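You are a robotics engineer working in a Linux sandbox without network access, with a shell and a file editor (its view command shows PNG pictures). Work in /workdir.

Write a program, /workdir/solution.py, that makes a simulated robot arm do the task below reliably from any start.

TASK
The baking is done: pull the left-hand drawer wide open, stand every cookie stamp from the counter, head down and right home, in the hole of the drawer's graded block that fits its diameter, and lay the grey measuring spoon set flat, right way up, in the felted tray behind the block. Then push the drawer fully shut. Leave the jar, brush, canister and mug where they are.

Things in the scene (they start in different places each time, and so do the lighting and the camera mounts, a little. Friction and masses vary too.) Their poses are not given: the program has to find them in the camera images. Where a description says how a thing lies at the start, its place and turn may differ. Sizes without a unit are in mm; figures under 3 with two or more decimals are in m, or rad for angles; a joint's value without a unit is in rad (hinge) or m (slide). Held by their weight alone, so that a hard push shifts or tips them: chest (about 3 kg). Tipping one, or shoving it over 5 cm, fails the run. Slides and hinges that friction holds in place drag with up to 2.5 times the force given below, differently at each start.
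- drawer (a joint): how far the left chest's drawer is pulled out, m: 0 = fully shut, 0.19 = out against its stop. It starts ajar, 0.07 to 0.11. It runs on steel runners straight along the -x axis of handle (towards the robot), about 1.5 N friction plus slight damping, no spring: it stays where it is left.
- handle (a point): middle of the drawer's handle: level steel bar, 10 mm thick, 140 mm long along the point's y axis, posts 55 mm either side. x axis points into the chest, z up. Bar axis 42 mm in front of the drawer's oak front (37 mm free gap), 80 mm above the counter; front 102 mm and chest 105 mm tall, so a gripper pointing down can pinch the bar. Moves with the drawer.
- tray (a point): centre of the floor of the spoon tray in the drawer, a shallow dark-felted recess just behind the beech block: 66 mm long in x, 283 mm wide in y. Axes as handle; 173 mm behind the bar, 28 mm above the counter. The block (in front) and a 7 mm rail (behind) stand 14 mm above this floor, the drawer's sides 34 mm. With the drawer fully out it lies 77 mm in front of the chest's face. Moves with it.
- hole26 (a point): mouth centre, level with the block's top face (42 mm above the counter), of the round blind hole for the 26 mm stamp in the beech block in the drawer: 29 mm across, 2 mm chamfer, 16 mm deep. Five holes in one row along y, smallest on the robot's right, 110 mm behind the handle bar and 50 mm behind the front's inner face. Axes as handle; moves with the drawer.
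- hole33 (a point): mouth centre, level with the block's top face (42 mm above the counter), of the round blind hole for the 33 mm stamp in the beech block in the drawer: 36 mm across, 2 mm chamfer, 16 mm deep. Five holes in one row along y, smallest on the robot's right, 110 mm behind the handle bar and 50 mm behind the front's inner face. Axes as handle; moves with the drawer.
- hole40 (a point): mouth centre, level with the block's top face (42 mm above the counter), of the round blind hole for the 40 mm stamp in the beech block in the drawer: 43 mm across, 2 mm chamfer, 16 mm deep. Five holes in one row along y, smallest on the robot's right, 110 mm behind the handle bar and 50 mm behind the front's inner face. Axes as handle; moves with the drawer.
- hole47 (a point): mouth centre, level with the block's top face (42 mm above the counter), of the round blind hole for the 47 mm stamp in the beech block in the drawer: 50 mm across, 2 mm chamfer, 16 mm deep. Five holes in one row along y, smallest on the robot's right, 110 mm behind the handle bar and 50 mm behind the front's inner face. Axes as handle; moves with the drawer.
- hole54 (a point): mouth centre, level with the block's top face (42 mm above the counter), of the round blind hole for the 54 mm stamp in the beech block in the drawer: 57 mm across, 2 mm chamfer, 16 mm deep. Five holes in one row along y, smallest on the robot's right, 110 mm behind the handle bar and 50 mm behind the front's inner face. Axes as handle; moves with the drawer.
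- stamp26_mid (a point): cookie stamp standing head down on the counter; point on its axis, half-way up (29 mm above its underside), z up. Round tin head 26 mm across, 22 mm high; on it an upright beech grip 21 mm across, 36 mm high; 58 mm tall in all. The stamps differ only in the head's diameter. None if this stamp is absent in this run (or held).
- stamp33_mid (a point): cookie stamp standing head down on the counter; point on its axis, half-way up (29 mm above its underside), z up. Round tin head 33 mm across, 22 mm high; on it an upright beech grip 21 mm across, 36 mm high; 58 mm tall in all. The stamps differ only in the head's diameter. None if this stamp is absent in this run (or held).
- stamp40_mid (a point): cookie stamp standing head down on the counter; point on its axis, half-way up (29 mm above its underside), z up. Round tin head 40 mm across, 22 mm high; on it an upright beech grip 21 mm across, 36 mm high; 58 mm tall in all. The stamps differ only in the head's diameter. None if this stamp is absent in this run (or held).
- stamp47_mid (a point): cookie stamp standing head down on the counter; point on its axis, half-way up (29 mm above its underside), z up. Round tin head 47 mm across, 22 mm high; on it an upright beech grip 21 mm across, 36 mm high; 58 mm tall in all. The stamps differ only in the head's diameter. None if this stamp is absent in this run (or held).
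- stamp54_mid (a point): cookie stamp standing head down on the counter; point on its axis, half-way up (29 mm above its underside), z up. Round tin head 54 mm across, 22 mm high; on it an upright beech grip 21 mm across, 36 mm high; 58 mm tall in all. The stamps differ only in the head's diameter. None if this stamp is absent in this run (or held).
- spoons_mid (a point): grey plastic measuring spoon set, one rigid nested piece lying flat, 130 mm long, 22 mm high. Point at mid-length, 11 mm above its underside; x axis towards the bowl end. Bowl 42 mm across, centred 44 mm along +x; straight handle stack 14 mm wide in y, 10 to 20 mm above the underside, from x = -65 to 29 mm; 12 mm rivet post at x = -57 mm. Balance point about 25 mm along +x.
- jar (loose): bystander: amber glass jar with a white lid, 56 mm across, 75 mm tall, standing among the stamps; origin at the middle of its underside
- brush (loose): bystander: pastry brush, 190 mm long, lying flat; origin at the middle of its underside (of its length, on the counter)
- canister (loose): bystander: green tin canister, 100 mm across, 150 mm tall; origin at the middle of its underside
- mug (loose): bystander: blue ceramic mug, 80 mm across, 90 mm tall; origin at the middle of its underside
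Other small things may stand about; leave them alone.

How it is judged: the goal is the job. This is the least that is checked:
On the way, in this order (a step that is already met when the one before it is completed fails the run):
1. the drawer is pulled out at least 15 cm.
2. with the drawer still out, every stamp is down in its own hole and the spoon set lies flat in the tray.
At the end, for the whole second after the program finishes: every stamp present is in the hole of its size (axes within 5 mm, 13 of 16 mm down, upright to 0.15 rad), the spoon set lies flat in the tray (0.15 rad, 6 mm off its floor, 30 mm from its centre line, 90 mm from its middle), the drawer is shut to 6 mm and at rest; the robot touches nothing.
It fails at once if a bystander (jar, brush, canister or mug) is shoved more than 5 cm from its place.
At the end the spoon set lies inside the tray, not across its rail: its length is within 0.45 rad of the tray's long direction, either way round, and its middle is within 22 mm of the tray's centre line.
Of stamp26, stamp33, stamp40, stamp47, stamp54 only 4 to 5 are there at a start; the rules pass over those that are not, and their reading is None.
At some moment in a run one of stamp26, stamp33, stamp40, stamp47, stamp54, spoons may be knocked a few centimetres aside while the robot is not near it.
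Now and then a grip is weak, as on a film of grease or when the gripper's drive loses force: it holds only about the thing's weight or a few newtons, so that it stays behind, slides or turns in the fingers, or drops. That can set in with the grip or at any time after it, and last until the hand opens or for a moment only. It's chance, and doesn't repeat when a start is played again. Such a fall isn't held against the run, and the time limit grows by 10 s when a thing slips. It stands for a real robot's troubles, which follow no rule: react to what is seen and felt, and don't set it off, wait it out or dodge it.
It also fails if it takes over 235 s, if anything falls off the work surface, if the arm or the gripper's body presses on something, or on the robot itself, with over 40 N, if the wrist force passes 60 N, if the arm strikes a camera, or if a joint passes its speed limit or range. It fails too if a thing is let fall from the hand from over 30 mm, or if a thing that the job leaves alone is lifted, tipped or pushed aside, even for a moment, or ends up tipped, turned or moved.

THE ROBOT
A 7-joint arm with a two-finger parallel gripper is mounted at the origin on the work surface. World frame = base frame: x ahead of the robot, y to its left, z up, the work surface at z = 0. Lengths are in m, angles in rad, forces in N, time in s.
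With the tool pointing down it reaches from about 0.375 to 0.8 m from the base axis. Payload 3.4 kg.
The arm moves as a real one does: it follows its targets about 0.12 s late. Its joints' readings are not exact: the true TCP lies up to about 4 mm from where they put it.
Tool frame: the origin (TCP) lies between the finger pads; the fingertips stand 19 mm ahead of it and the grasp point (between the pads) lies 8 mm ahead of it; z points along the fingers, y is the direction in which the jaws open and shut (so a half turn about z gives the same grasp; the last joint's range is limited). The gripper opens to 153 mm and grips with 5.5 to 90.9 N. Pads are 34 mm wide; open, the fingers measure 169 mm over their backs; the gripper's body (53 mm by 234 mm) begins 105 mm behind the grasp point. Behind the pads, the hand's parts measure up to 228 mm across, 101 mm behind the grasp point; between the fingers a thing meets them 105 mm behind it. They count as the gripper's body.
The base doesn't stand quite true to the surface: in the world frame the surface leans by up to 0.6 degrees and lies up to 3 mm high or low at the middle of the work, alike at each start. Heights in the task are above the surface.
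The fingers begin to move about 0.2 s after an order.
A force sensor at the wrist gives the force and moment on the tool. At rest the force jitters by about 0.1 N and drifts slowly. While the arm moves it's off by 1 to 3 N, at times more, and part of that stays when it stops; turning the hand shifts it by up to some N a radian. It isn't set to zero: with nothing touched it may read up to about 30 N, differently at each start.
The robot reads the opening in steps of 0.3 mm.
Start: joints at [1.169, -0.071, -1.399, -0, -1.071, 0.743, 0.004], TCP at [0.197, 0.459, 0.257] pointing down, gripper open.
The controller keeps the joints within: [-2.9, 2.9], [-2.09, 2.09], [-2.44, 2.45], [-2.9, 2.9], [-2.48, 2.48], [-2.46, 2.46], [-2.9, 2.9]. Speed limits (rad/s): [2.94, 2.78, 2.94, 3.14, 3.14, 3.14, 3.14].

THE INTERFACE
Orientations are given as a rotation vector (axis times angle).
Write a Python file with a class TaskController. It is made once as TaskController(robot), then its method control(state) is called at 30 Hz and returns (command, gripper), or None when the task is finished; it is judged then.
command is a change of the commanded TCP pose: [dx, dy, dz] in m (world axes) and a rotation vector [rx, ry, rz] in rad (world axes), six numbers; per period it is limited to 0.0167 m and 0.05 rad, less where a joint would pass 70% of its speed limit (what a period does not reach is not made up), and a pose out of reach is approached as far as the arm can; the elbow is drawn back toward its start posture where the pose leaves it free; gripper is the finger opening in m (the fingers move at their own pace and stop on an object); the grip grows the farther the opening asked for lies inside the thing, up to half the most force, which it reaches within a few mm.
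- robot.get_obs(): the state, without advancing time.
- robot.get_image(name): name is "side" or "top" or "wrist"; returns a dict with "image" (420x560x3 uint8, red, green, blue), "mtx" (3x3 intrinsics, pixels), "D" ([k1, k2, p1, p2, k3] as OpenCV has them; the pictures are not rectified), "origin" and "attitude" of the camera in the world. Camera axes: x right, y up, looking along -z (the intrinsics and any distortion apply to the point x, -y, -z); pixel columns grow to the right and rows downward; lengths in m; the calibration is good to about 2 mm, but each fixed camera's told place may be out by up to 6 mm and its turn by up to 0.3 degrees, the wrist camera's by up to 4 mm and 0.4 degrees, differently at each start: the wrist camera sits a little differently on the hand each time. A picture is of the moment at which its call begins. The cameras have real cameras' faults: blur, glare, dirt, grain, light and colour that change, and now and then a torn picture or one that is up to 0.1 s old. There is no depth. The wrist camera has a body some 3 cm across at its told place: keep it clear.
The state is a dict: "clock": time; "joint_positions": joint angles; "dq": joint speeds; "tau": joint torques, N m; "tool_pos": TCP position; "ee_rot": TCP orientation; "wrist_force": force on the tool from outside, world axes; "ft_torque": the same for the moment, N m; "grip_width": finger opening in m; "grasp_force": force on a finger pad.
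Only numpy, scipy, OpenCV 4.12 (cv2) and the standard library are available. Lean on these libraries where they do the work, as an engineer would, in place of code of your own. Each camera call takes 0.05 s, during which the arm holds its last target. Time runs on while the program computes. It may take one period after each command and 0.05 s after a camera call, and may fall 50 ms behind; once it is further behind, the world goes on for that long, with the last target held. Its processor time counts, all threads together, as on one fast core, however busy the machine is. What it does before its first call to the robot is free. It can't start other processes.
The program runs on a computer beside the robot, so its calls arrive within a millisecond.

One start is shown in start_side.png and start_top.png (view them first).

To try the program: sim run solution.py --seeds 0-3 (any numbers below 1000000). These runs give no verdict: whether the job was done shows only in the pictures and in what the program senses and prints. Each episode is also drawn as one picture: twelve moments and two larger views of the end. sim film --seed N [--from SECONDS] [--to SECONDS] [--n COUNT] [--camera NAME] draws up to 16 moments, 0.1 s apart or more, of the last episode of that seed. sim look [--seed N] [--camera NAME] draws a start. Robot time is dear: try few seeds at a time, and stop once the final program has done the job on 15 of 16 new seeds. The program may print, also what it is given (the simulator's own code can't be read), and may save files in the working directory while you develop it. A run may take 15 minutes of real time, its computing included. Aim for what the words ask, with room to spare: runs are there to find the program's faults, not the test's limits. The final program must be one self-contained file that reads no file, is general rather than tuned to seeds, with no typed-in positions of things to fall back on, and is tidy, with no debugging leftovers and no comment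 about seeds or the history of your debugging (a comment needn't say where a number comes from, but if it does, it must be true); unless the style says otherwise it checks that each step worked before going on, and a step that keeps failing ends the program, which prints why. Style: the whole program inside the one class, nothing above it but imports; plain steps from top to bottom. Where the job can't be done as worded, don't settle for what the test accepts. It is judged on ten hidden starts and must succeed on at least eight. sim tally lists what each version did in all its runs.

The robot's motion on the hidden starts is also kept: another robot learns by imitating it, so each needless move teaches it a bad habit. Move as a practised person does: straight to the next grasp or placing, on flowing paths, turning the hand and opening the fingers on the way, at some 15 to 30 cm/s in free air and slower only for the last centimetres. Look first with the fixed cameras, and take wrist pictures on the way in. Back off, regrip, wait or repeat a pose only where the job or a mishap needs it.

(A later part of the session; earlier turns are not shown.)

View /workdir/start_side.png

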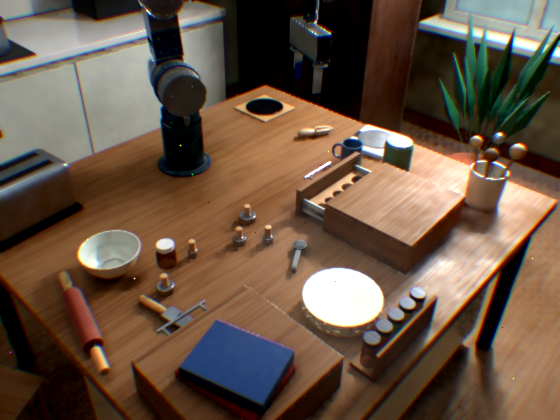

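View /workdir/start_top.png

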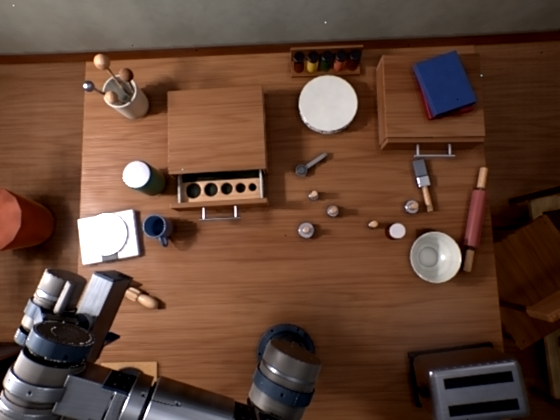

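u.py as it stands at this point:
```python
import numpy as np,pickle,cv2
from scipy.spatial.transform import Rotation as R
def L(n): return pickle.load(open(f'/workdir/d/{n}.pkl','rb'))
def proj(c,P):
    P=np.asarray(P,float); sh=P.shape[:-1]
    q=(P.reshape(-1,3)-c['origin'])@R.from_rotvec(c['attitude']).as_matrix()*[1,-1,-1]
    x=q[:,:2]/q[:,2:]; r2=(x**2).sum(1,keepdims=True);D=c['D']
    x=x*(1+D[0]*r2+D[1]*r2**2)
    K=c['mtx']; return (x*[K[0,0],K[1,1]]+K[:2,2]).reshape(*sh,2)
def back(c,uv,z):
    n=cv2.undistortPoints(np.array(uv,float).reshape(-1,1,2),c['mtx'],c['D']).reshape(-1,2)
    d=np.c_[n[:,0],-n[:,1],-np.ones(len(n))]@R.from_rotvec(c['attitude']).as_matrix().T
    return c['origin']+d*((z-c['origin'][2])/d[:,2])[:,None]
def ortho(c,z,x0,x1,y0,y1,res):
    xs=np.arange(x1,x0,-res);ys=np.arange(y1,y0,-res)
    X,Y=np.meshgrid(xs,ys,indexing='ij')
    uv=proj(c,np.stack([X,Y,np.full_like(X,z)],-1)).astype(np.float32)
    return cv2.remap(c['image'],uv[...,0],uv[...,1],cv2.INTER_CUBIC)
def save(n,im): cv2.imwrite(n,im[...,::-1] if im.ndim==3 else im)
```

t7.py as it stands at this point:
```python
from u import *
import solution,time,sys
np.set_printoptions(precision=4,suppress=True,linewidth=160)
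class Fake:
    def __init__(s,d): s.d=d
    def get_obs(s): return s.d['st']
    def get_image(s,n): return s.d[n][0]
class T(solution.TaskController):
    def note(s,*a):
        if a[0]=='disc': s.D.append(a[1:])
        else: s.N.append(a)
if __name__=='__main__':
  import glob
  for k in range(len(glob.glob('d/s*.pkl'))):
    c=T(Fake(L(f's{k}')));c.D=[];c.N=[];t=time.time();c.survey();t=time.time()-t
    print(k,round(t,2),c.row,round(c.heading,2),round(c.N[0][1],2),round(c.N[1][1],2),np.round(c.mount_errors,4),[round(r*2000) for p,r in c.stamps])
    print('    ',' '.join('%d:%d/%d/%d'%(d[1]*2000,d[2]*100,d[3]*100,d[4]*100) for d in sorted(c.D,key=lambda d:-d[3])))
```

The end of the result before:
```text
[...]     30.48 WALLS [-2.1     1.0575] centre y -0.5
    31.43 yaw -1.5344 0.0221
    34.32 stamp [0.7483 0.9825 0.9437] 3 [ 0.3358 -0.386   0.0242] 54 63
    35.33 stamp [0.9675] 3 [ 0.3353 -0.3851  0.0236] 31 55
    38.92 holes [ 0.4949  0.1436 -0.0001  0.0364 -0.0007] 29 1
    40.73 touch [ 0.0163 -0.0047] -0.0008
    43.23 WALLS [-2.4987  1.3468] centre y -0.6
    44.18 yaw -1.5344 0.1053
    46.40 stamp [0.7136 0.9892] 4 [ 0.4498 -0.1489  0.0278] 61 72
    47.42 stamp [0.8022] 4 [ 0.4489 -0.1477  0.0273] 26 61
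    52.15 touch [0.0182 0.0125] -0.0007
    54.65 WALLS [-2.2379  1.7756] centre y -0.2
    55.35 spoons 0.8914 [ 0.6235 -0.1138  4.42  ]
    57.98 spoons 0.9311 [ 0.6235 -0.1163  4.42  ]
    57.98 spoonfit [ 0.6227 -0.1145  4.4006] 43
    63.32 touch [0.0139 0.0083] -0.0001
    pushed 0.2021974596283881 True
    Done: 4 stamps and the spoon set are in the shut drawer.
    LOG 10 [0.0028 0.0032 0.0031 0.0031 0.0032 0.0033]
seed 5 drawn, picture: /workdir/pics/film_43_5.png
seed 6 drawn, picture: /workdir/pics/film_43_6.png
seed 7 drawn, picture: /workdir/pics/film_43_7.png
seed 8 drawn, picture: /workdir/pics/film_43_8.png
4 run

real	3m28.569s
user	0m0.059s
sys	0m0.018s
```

```bash
cd /workdir; cat > t11.py <<'E'
from u import *
import glob,sys
for k in range(int(sys.argv[1]),len(glob.glob('d/r*.pkl'))):
    P,log=L(f'r{k}');t0=None;out=[]
    for st,p,o in log:
        if o==0 and st['grasp_force']>30 and t0 is None and st['grip_width']>.007: t0=st['clock'];fl=False
        if o>0: t0=None
        if t0 and not fl and (st['grasp_force']<30 or st['grip_width']<.007): fl=True;out.append('t%.1f+%.2f F%.0f w%.0f z%.0f'%(t0,st['clock']-t0,st['grasp_force'],st['grip_width']*1e3,st['tool_pos'][2]*1e3))
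    print(k,out)
E
python3 t11.py 0
cat > t12.py <<'E'
from t7 import *
import glob
c=T(Fake(L('s0')))
for k in range(3,len(glob.glob('d/r*.pkl'))):
  for n,p,st,x in L(f'r{k}')[0]:
    if n!='wrist' or x['row'] is None or not x['stamps'] or not(.11<st['tool_pos'][2]<.15 and st['grip_width']>.043 and st['tool_pos'][1]<0):continue
    c.row,c.heading,c.stowed=x['row'],x['heading'],set();c.N=[]
    r=c.find_stamp(p,st['tool_pos']*[1,1,0],.06)
    if r is None: print(k,st['clock'],'none');continue
    pl,size=r;z=c.row[2]+c.counter(pl)
    t=c.tone(p['image'],-1,1);ring=c.circle(72)
    lean=(pl-p['origin'])*[1,1,0]*.036/(p['origin'][2]-.058)
    sh=ring[np.linalg.norm(ring*c.HEADS[size]-lean,axis=1)>.0149]
    h,s=c.fit(p,t,lambda q:(sh*q[2]+[q[0],q[1],z+.022],np.cross(c.UP,sh)),[*pl[:2],c.HEADS[size]],[.003,.003,.003],(6,3))
    smp=lambda P:solution.ndimage.map_coordinates(t,c.project(p,P).T[::-1],order=1)
    g=np.median(smp(pl+[0,0,z+.058]+ring*.004));rim=np.median(smp(pl+[0,0,z+.022]+sh*(c.HEADS[size]-.002)))
    print(k,size,'%.1f'%(h[2]*2000-c.HEADS[size]*2000),'top %.0f'%(x['stamps'][0][1]*2000),'g %.2f rim %.2f bg %.2f'%(g,rim,np.median(t[:300])),'d %.2f'%(rim-g))
E
python3 t12.py | sort -k2,2n
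```

```text
0 []
1 []
2 []
3 ['t25.6+2.33 F19 w21 z174']
4 ['t16.9+0.20 F19 w21 z49', 't25.4+0.20 F16 w21 z50']
5 ['t8.6+0.20 F19 w21 z49', 't11.7+0.77 F21 w21 z116']
6 []
7 ['t22.9+0.20 F11 w21 z49']
8 ['t8.8+2.52 F4 w21 z136', 't46.0+0.17 F25 w21 z49']
9 ['t8.6+0.20 F19 w21 z48', 't22.7+0.20 F23 w21 z48', 't30.2+0.20 F21 w21 z48']
10 ['t20.4+0.20 F11 w21 z48']
11 []
12 ['t70.9+0.22 F11 w14 z21']
11 0 -0.1 top 28 g -0.27 rim -0.03 bg -0.32 d 0.24
12 0 0.6 top 25 g -0.38 rim -0.20 bg -0.52 d 0.18
3 0 1.5 top 25 g -0.38 rim -0.26 bg -0.45 d 0.11
4 0 -0.6 top 28 g -0.21 rim -0.15 bg -0.45 d 0.07
5 0 -0.1 top 26 g -0.38 rim -0.24 bg -0.50 d 0.14
5 0 0.9 top 25 g -0.34 rim -0.20 bg -0.49 d 0.14
6 0 1.3 top 25 g -0.38 rim -0.25 bg -0.45 d 0.12
8 0 0.2 top 25 g -0.48 rim -0.20 bg -0.48 d 0.28
9 0 1.0 top 26 g -0.48 rim -0.21 bg -0.52 d 0.27
9 0 1.6 top 25 g -0.48 rim -0.22 bg -0.52 d 0.27
9 0 1.6 top 26 g -0.48 rim -0.21 bg -0.52 d 0.27
10 1 0.6 top 36 g -0.41 rim -0.04 bg -0.46 d 0.37
11 1 0.7 top 28 g -0.29 rim 0.09 bg -0.32 d 0.38
12 1 1.1 top 36 g -0.31 rim -0.06 bg -0.51 d 0.25
3 1 1.2 top 33 g -0.38 rim -0.06 bg -0.46 d 0.32
3 1 1.4 top 32 g -0.38 rim -0.06 bg -0.48 d 0.33
4 1 0.6 top 32 g -0.10 rim -0.05 bg -0.47 d 0.05
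6 1 1.2 top 32 g -0.39 rim -0.06 bg -0.48 d 0.33
7 1 0.1 top 36 g -0.47 rim -0.11 bg -0.53 d 0.36
9 1 1.2 top 32 g -0.43 rim -0.07 bg -0.52 d 0.37
10 2 1.0 top 40 g -0.24 rim -0.02 bg -0.46 d 0.23
10 2 1.0 top 42 g -0.24 rim -0.02 bg -0.46 d 0.23
10 2 1.1 top 40 g -0.30 rim -0.02 bg -0.48 d 0.27
11 2 1.2 top 42 g -0.27 rim 0.10 bg -0.32 d 0.37
12 2 0.9 top 42 g -0.40 rim -0.04 bg -0.48 d 0.36
3 2 1.0 top 36 g -0.42 rim -0.03 bg -0.44 d 0.39
4 2 0.9 top 42 g -0.13 rim -0.03 bg -0.45 d 0.10
6 2 1.1 top 36 g -0.43 rim -0.02 bg -0.44 d 0.40
7 2 1.0 top 40 g -0.37 rim -0.08 bg -0.53 d 0.29
7 2 1.0 top 42 g -0.37 rim -0.08 bg -0.53 d 0.29
8 2 0.9 top 42 g -0.38 rim -0.04 bg -0.47 d 0.34
10 3 1.3 top 50 g -0.42 rim -0.02 bg -0.46 d 0.39
11 3 2.3 top 50 g -0.26 rim 0.13 bg -0.31 d 0.39
12 3 1.0 top 46 g -0.33 rim -0.05 bg -0.52 d 0.29
3 3 1.1 top 46 g -0.38 rim -0.02 bg -0.45 d 0.36
4 3 2.1 top 50 g -0.08 rim -0.02 bg -0.38 d 0.07
6 3 1.0 top 46 g -0.36 rim -0.02 bg -0.45 d 0.34
6 3 1.0 top 47 g -0.35 rim -0.01 bg -0.44 d 0.35
6 3 1.5 top 47 g -0.37 rim 0.00 bg -0.45 d 0.37
6 3 1.5 top 47 g -0.37 rim 0.00 bg -0.46 d 0.37
6 3 1.6 top 47 g -0.37 rim 0.00 bg -0.46 d 0.37
6 3 1.7 top 47 g -0.31 rim 0.02 bg -0.43 d 0.34
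6 3 1.8 top 47 g -0.37 rim 0.00 bg -0.45 d 0.37
7 3 1.0 top 50 g -0.43 rim -0.08 bg -0.53 d 0.35
8 3 1.5 top 46 g -0.42 rim -0.03 bg -0.47 d 0.39
9 3 0.3 top 46 g -0.42 rim -0.07 bg -0.50 d 0.35
10 4 1.7 top 56 g -0.35 rim -0.02 bg -0.49 d 0.33
11 4 1.8 top 56 g -0.28 rim 0.12 bg -0.30 d 0.40
12 4 1.7 top 56 g -0.39 rim -0.03 bg -0.51 d 0.36
3 4 1.5 top 54 g -0.39 rim 0.00 bg -0.47 d 0.39
3 4 1.8 top 56 g -0.39 rim 0.00 bg -0.46 d 0.39
4 4 2.3 top 56 g -0.14 rim -0.02 bg -0.48 d 0.12
7 4 1.0 top 56 g -0.46 rim -0.09 bg -0.54 d 0.38
8 4 1.6 top 56 g -0.45 rim -0.02 bg -0.47 d 0.43
9 4 1.1 top 56 g -0.45 rim -0.05 bg -0.51 d 0.40
```

```bash
cd /workdir; cat > dev3.py <<'E'
import sys;sys.path.insert(0,'/workdir')
import numpy as np,dev
class TaskController(dev.TaskController):
    def job(s):
        s.survey()
        yield from s.open_drawer()
        while s.stamps:
            s.drop=None
            try: yield from s.stow_stamp()
            except s.Mishap as m:
                print(m);s.stamps.pop(0);yield from s.wait(.7);s.picture('wrist')
        yield from s.follow([(s.at_drawer(-.15,.2,.2),.3)]);s.picture('top');s.picture('side')
    def carry(s,home,*a):
        T=np.linalg.norm((home-s.pose)[:2])/.3
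        at=s.state['clock']+np.random.default_rng().uniform(.4,1.1+T)
        for c in super().carry(home,*a):
            if s.state['clock']>at+.3: raise s.Mishap('dropped')
            if s.state['clock']>at: s.opening=.0225
            yield c
E
time sim run dev3.py --seeds 9-10 | grep -v " drawer 0\|CLOSE"
```

```text
seed 9: ran (35.43 s, 0.12 s of it while the program computed)
  peaks (forces smoothed over 0.04 s; joint_speed as a share of its limit): {'wrist_N': 7.81, 'joint_speed': 0.29}
  printed:
    0.00 spoons 0.8796 [ 0.676 -0.194  2.34 ]
    2.32 holes [ 0.6363  0.1313  0.0028  0.0381 -0.0008] 66 5
    5.40 holes [ 0.5157  0.1268  0.0015  0.0374 -0.0004] 68 5
    5.40 out 0.1907 True
    5.40 yaw -1.4025 0.013
    8.05 stamp [0.9382 0.8773 0.6764 0.5066 0.406 ] 0 [ 0.5904 -0.314   0.0134] 38 40
    9.07 stamp [0.7769] 0 [ 0.5915 -0.316   0.0134] 40 45
    11.85 holes [0.5157 0.1275 0.0024 0.0384 0.0004] 69 4
    12.53 stamp [0.8983] 0 [0.5192 0.0096 0.0153] 39 41
    dropped
    13.38 yaw -1.5324 0.0542
    15.07 stamp [0.9248 0.982  0.8889 0.6013 0.4629] 1 [ 0.4572 -0.2056  0.0168] 45 47
    16.05 stamp [0.9661] 1 [ 0.4568 -0.2054  0.0165] 38 48
    19.00 stamp [0.8761] 1 [0.5197 0.0534 0.0184] 45 47
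    dropped
    19.85 yaw -1.5324 0.05
    21.83 stamp [0.8129 0.8417 0.9802 0.8749 0.6226] 2 [ 0.4549 -0.2909  0.0204] 50 53
    22.78 stamp [0.9682] 2 [ 0.4548 -0.2905  0.0199] 43 52
    25.83 stamp [0.8356] 2 [0.5173 0.1058 0.0203] 56 56
    dropped
    26.68 yaw -1.5324 0.0443
    27.97 stamp [0.6944 0.573  0.5178 0.6334 0.955 ] 4 [ 0.6139 -0.0931  0.0276] 69 72
    28.92 stamp [0.944] 4 [ 0.6134 -0.0925  0.0268] 45 65
    31.90 stamp [0.6908] 4 [0.513  0.2227 0.0287] 44 72
    dropped
    LOG 14 [-0.0009 -0.0006 -0.0008 -0.0007 -0.0003]
seed 10: ran (30.53 s, 0.15 s of it while the program computed)
  peaks (forces smoothed over 0.04 s; joint_speed as a share of its limit): {'wrist_N': 8.32, 'joint_speed': 0.29}
  printed:
    0.00 spoons 0.9391 [ 0.658 -0.17   0.91 ]
    2.15 holes [ 0.5843  0.1245 -0.0023 -0.0332 -0.0012] 89 5
    5.13 holes [ 0.48    0.1287 -0.0022 -0.0341 -0.0009] 84 5
    5.13 out 0.1884 True
    5.13 yaw -1.6049 0.0582
    7.62 stamp [0.9826 0.9156 0.4751 0.3937 0.3484] 0 [ 0.5727 -0.2403  0.013 ] 40 40
    8.63 stamp [0.9739] 0 [ 0.5733 -0.2404  0.0131] 39 45
    11.32 stamp [0.84] 0 [0.4739 0.014  0.0114] 39 39
    dropped
    12.17 yaw -1.6049 0.0384
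    13.32 stamp [0.9489 0.9886 0.8951 0.492  0.4124] 1 [ 0.4236 -0.1607  0.0168] 46 46
    14.37 stamp [0.9832] 1 [ 0.4239 -0.1602  0.0165] 44 47
    16.72 holes [ 0.4792  0.1284 -0.0044 -0.0355 -0.0008] 65 3
    17.53 stamp [0.8139] 1 [0.481  0.049  0.0145] 25 47
    dropped
    18.38 yaw -1.6063 0.0665
    19.97 stamp [0.8179 0.7753 0.8955 0.8253 0.5335] 2 [ 0.5396 -0.1184  0.0204] 47 54
    the thing has moved
    20.72 yaw -1.6063 0.0385
    22.43 stamp [0.7661 0.6398 0.5896 0.6261 0.9853] 4 [ 0.3474 -0.2726  0.0278] 63 72
    23.38 stamp [0.9812] 4 [ 0.3476 -0.2719  0.0276] 42 65
    27.03 stamp [0.674] 4 [0.4853 0.2223 0.028 ] 34 72
    dropped
    LOG 13 [0.0043 0.0047 0.0046 0.0047 0.0045]
seed 9 drawn, picture: /workdir/pics/film_45_9.png
seed 10 drawn, picture: /workdir/pics/film_45_10.png
2 run

real	1m43.434s
user	0m0.051s
sys	0m0.077s
```

```bash
cd /workdir; sed -i 's/np.random.default_rng().uniform(.4,1.1+T)/.5+(s.pose[0]*7919%1)*(T+.2)/' dev3.py;  sim run dev3.py --seeds 11-14 | grep "seed\|LOG\|drop"; cat > t13.py <<'E'
from u import *
import sys
rows=[]
for k in sys.argv[1:]:
    P,_=L('r'+k);rows.append(np.vstack([cv2.resize(P[-2][1]['image'][130:290,160:440],None,fx=2,fy=2,interpolation=2),cv2.resize(P[-1][1]['image'][140:300,130:410],None,fx=2,fy=2,interpolation=2)]))
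save('m.png',np.vstack([np.hstack(rows[:3]),np.hstack(rows[3:])]))
E
python3 t13.py 13 14 15 16 17 18
```

View /workdir/m.png

```text
seed 11: ran (28.65 s, 0.28 s of it while the program computed)
    dropped
    dropped
    dropped
    LOG 18 [-0.0006 -0.0001  0.0003  0.0005  0.0004]
seed 12: ran (28.16 s, 0.11 s of it while the program computed)
    dropped
    dropped
    dropped
    LOG 16 [0.0013 0.0011 0.0012 0.0011]
seed 13: ran (27.12 s)
    dropped
    dropped
    dropped
    LOG 15 [-0.0014 -0.0011 -0.001  -0.001 ]
seed 14: ran (30.38 s, 0.08 s of it while the program computed)
    dropped
    dropped
    LOG 17 [0.0001 0.0002 0.0002 0.0003 0.0002]
seed 11 drawn, picture: /workdir/pics/film_49_11.png
seed 12 drawn, picture: /workdir/pics/film_49_12.png
seed 13 drawn, picture: /workdir/pics/film_49_13.png
seed 14 drawn, picture: /workdir/pics/film_49_14.png
```

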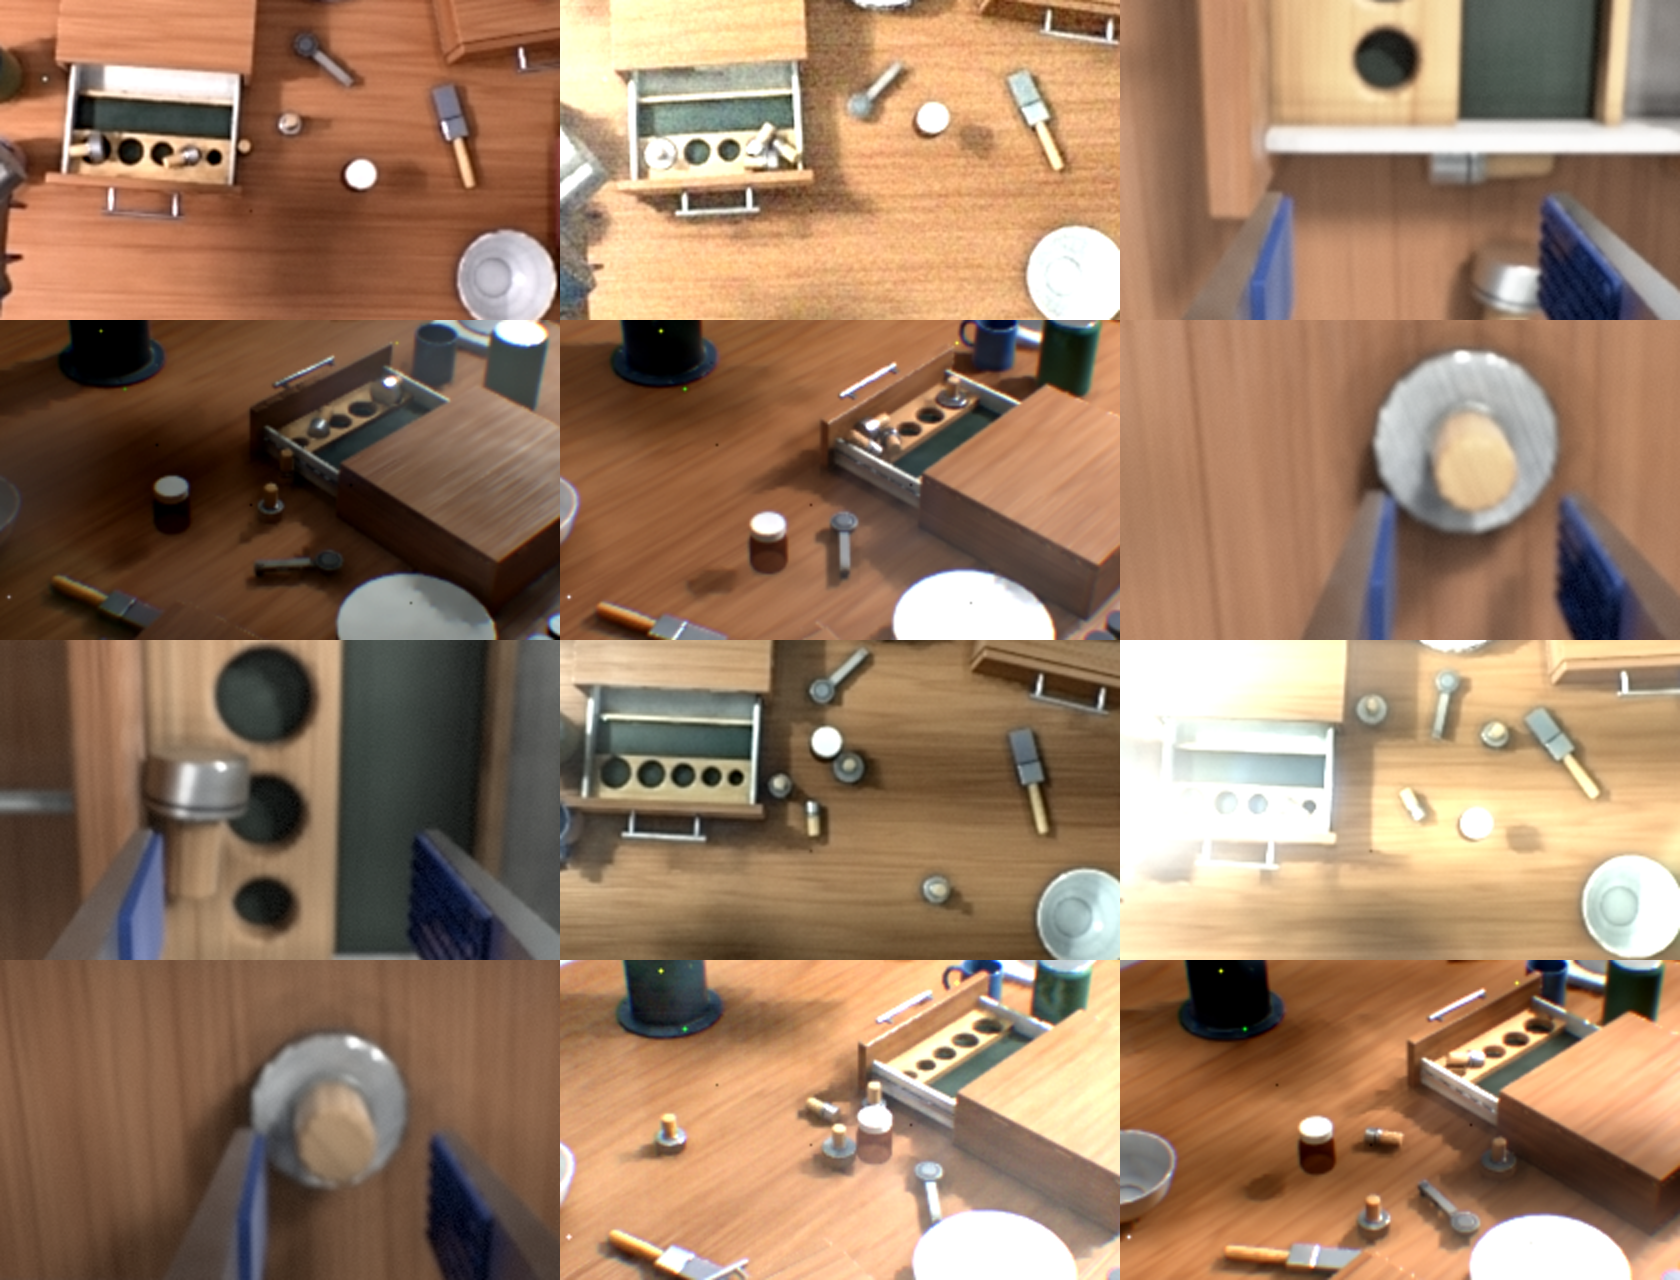

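```bash
cd /workdir; python3 -c "
from u import *
I=[]
for k in (4,9,10,11,12):
    P,log=L(f'r{k}');I+=[P[-1][1]['image']]
    t=P[-1][2]['clock'];Q=[l for l in log if l[0]['clock']>t+2]
    i=[n for n,l in enumerate(Q) if l[0]['tool_pos'][2]<.088][0];f0=Q[i+3][0]['wrist_force']
    print(k,' '.join('%.1f'%-(l[0]['wrist_force']-f0)[0] for l in Q[i:i+75]))
I.append(P[-2][1]['image'])
save('m.png',np.vstack([np.hstack(I[:3]),np.hstack(I[3:])]))
"
```

View /workdir/m.png

```text
4 0.4 1.0 0.3 -0.0 0.1 0.3 0.6 0.7 1.4 1.6 1.7 1.2 0.9 12.2 6.5 5.5 4.6 4.4 3.3 3.3 2.6 3.1 4.0 4.5 3.6 3.7 2.4 3.5 3.9 3.7 4.3 3.4 3.3 3.9 2.9 3.5 2.3 3.5 3.1 2.9 2.5 2.3 2.0 0.8 1.1 1.2 2.8 2.6 1.9 0.8 1.9 2.2 2.3 2.2 2.5 2.5 2.5 2.0 2.6 3.1 1.9 2.6 5.1 7.3 9.5 10.3 7.6 6.1 6.1 3.1 2.1 0.5 -0.5 -0.7 -0.5
9 -0.3 -0.4 -0.6 -0.0 -0.1 0.2 0.3 -0.1 0.0 -0.7 -0.4 -0.1 8.3 5.0 4.7 4.1 3.7 4.1 4.4 4.3 3.9 3.8 3.6 2.3 3.0 3.4 2.6 2.1 2.3 3.5 1.3 2.4 3.9 3.2 2.6 1.6 1.7 1.2 0.9 2.4 2.1 2.2 2.2 1.8 0.9 0.2 1.1 0.8 0.8 1.6 1.8 1.8 1.8 2.5 2.5 2.5 2.0 2.0 1.4 1.4 1.6 1.6 5.1 7.2 8.9 9.2 7.0 6.0 4.6 3.2 1.7 0.4 -1.1 -1.5 -1.3
10 -0.4 0.0 -0.1 -0.0 0.1 -0.3 -0.5 -0.5 -0.3 0.4 0.0 0.7 5.5 6.2 4.1 4.4 3.5 4.8 5.2 5.0 4.7 2.9 3.6 2.8 2.7 3.1 2.2 4.7 4.2 4.3 3.8 3.6 4.0 2.2 1.9 1.6 2.2 2.9 2.4 1.0 1.1 1.6 2.0 1.3 1.4 1.9 1.4 1.5 2.1 2.1 1.9 2.2 2.3 3.1 5.4 2.1 2.8 2.0 6.2 2.6 3.8 6.0 7.9 14.2 7.0 8.5 4.8 3.4 2.4 1.1 -0.4 -1.3 -1.1 -0.8 -0.2
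11 -0.1 0.0 -0.1 -0.0 0.3 0.5 -0.1 0.5 0.8 0.3 0.2 0.1 3.6 5.4 5.3 4.2 3.4 2.9 2.3 2.9 2.7 3.4 2.9 2.8 3.0 3.5 3.8 2.8 3.8 2.9 2.6 2.9 3.0 3.6 3.0 2.5 3.0 2.8 3.1 3.3 1.7 1.1 0.6 0.5 1.1 1.4 1.2 1.4 0.8 -0.2 1.5 2.2 2.8 2.5 2.7 2.4 2.2 1.7 2.5 2.1 2.0 3.7 5.2 6.2 7.0 5.8 4.7 3.5 2.5 2.0 1.3 0.3 -0.4 -1.2 -1.0
12 -0.7 -0.5 -0.5 -0.0 -0.0 0.5 0.7 0.7 0.5 0.7 0.9 1.6 5.6 4.7 3.6 3.0 4.7 5.1 5.3 4.9 4.3 4.0 3.2 4.0 4.3 4.3 4.9 3.6 4.1 1.7 1.5 2.1 1.9 2.5 2.8 2.5 2.6 2.5 2.8 2.1 2.0 2.9 3.4 1.8 1.2 1.2 1.5 1.4 1.6 1.5 1.8 1.9 2.3 2.2 2.4 2.9 2.7 2.4 3.7 0.6 0.6 7.5 10.0 11.2 10.1 6.9 4.8 3.6 2.3 1.1 -0.3 -1.0 -0.8 -0.3 -0.3
```

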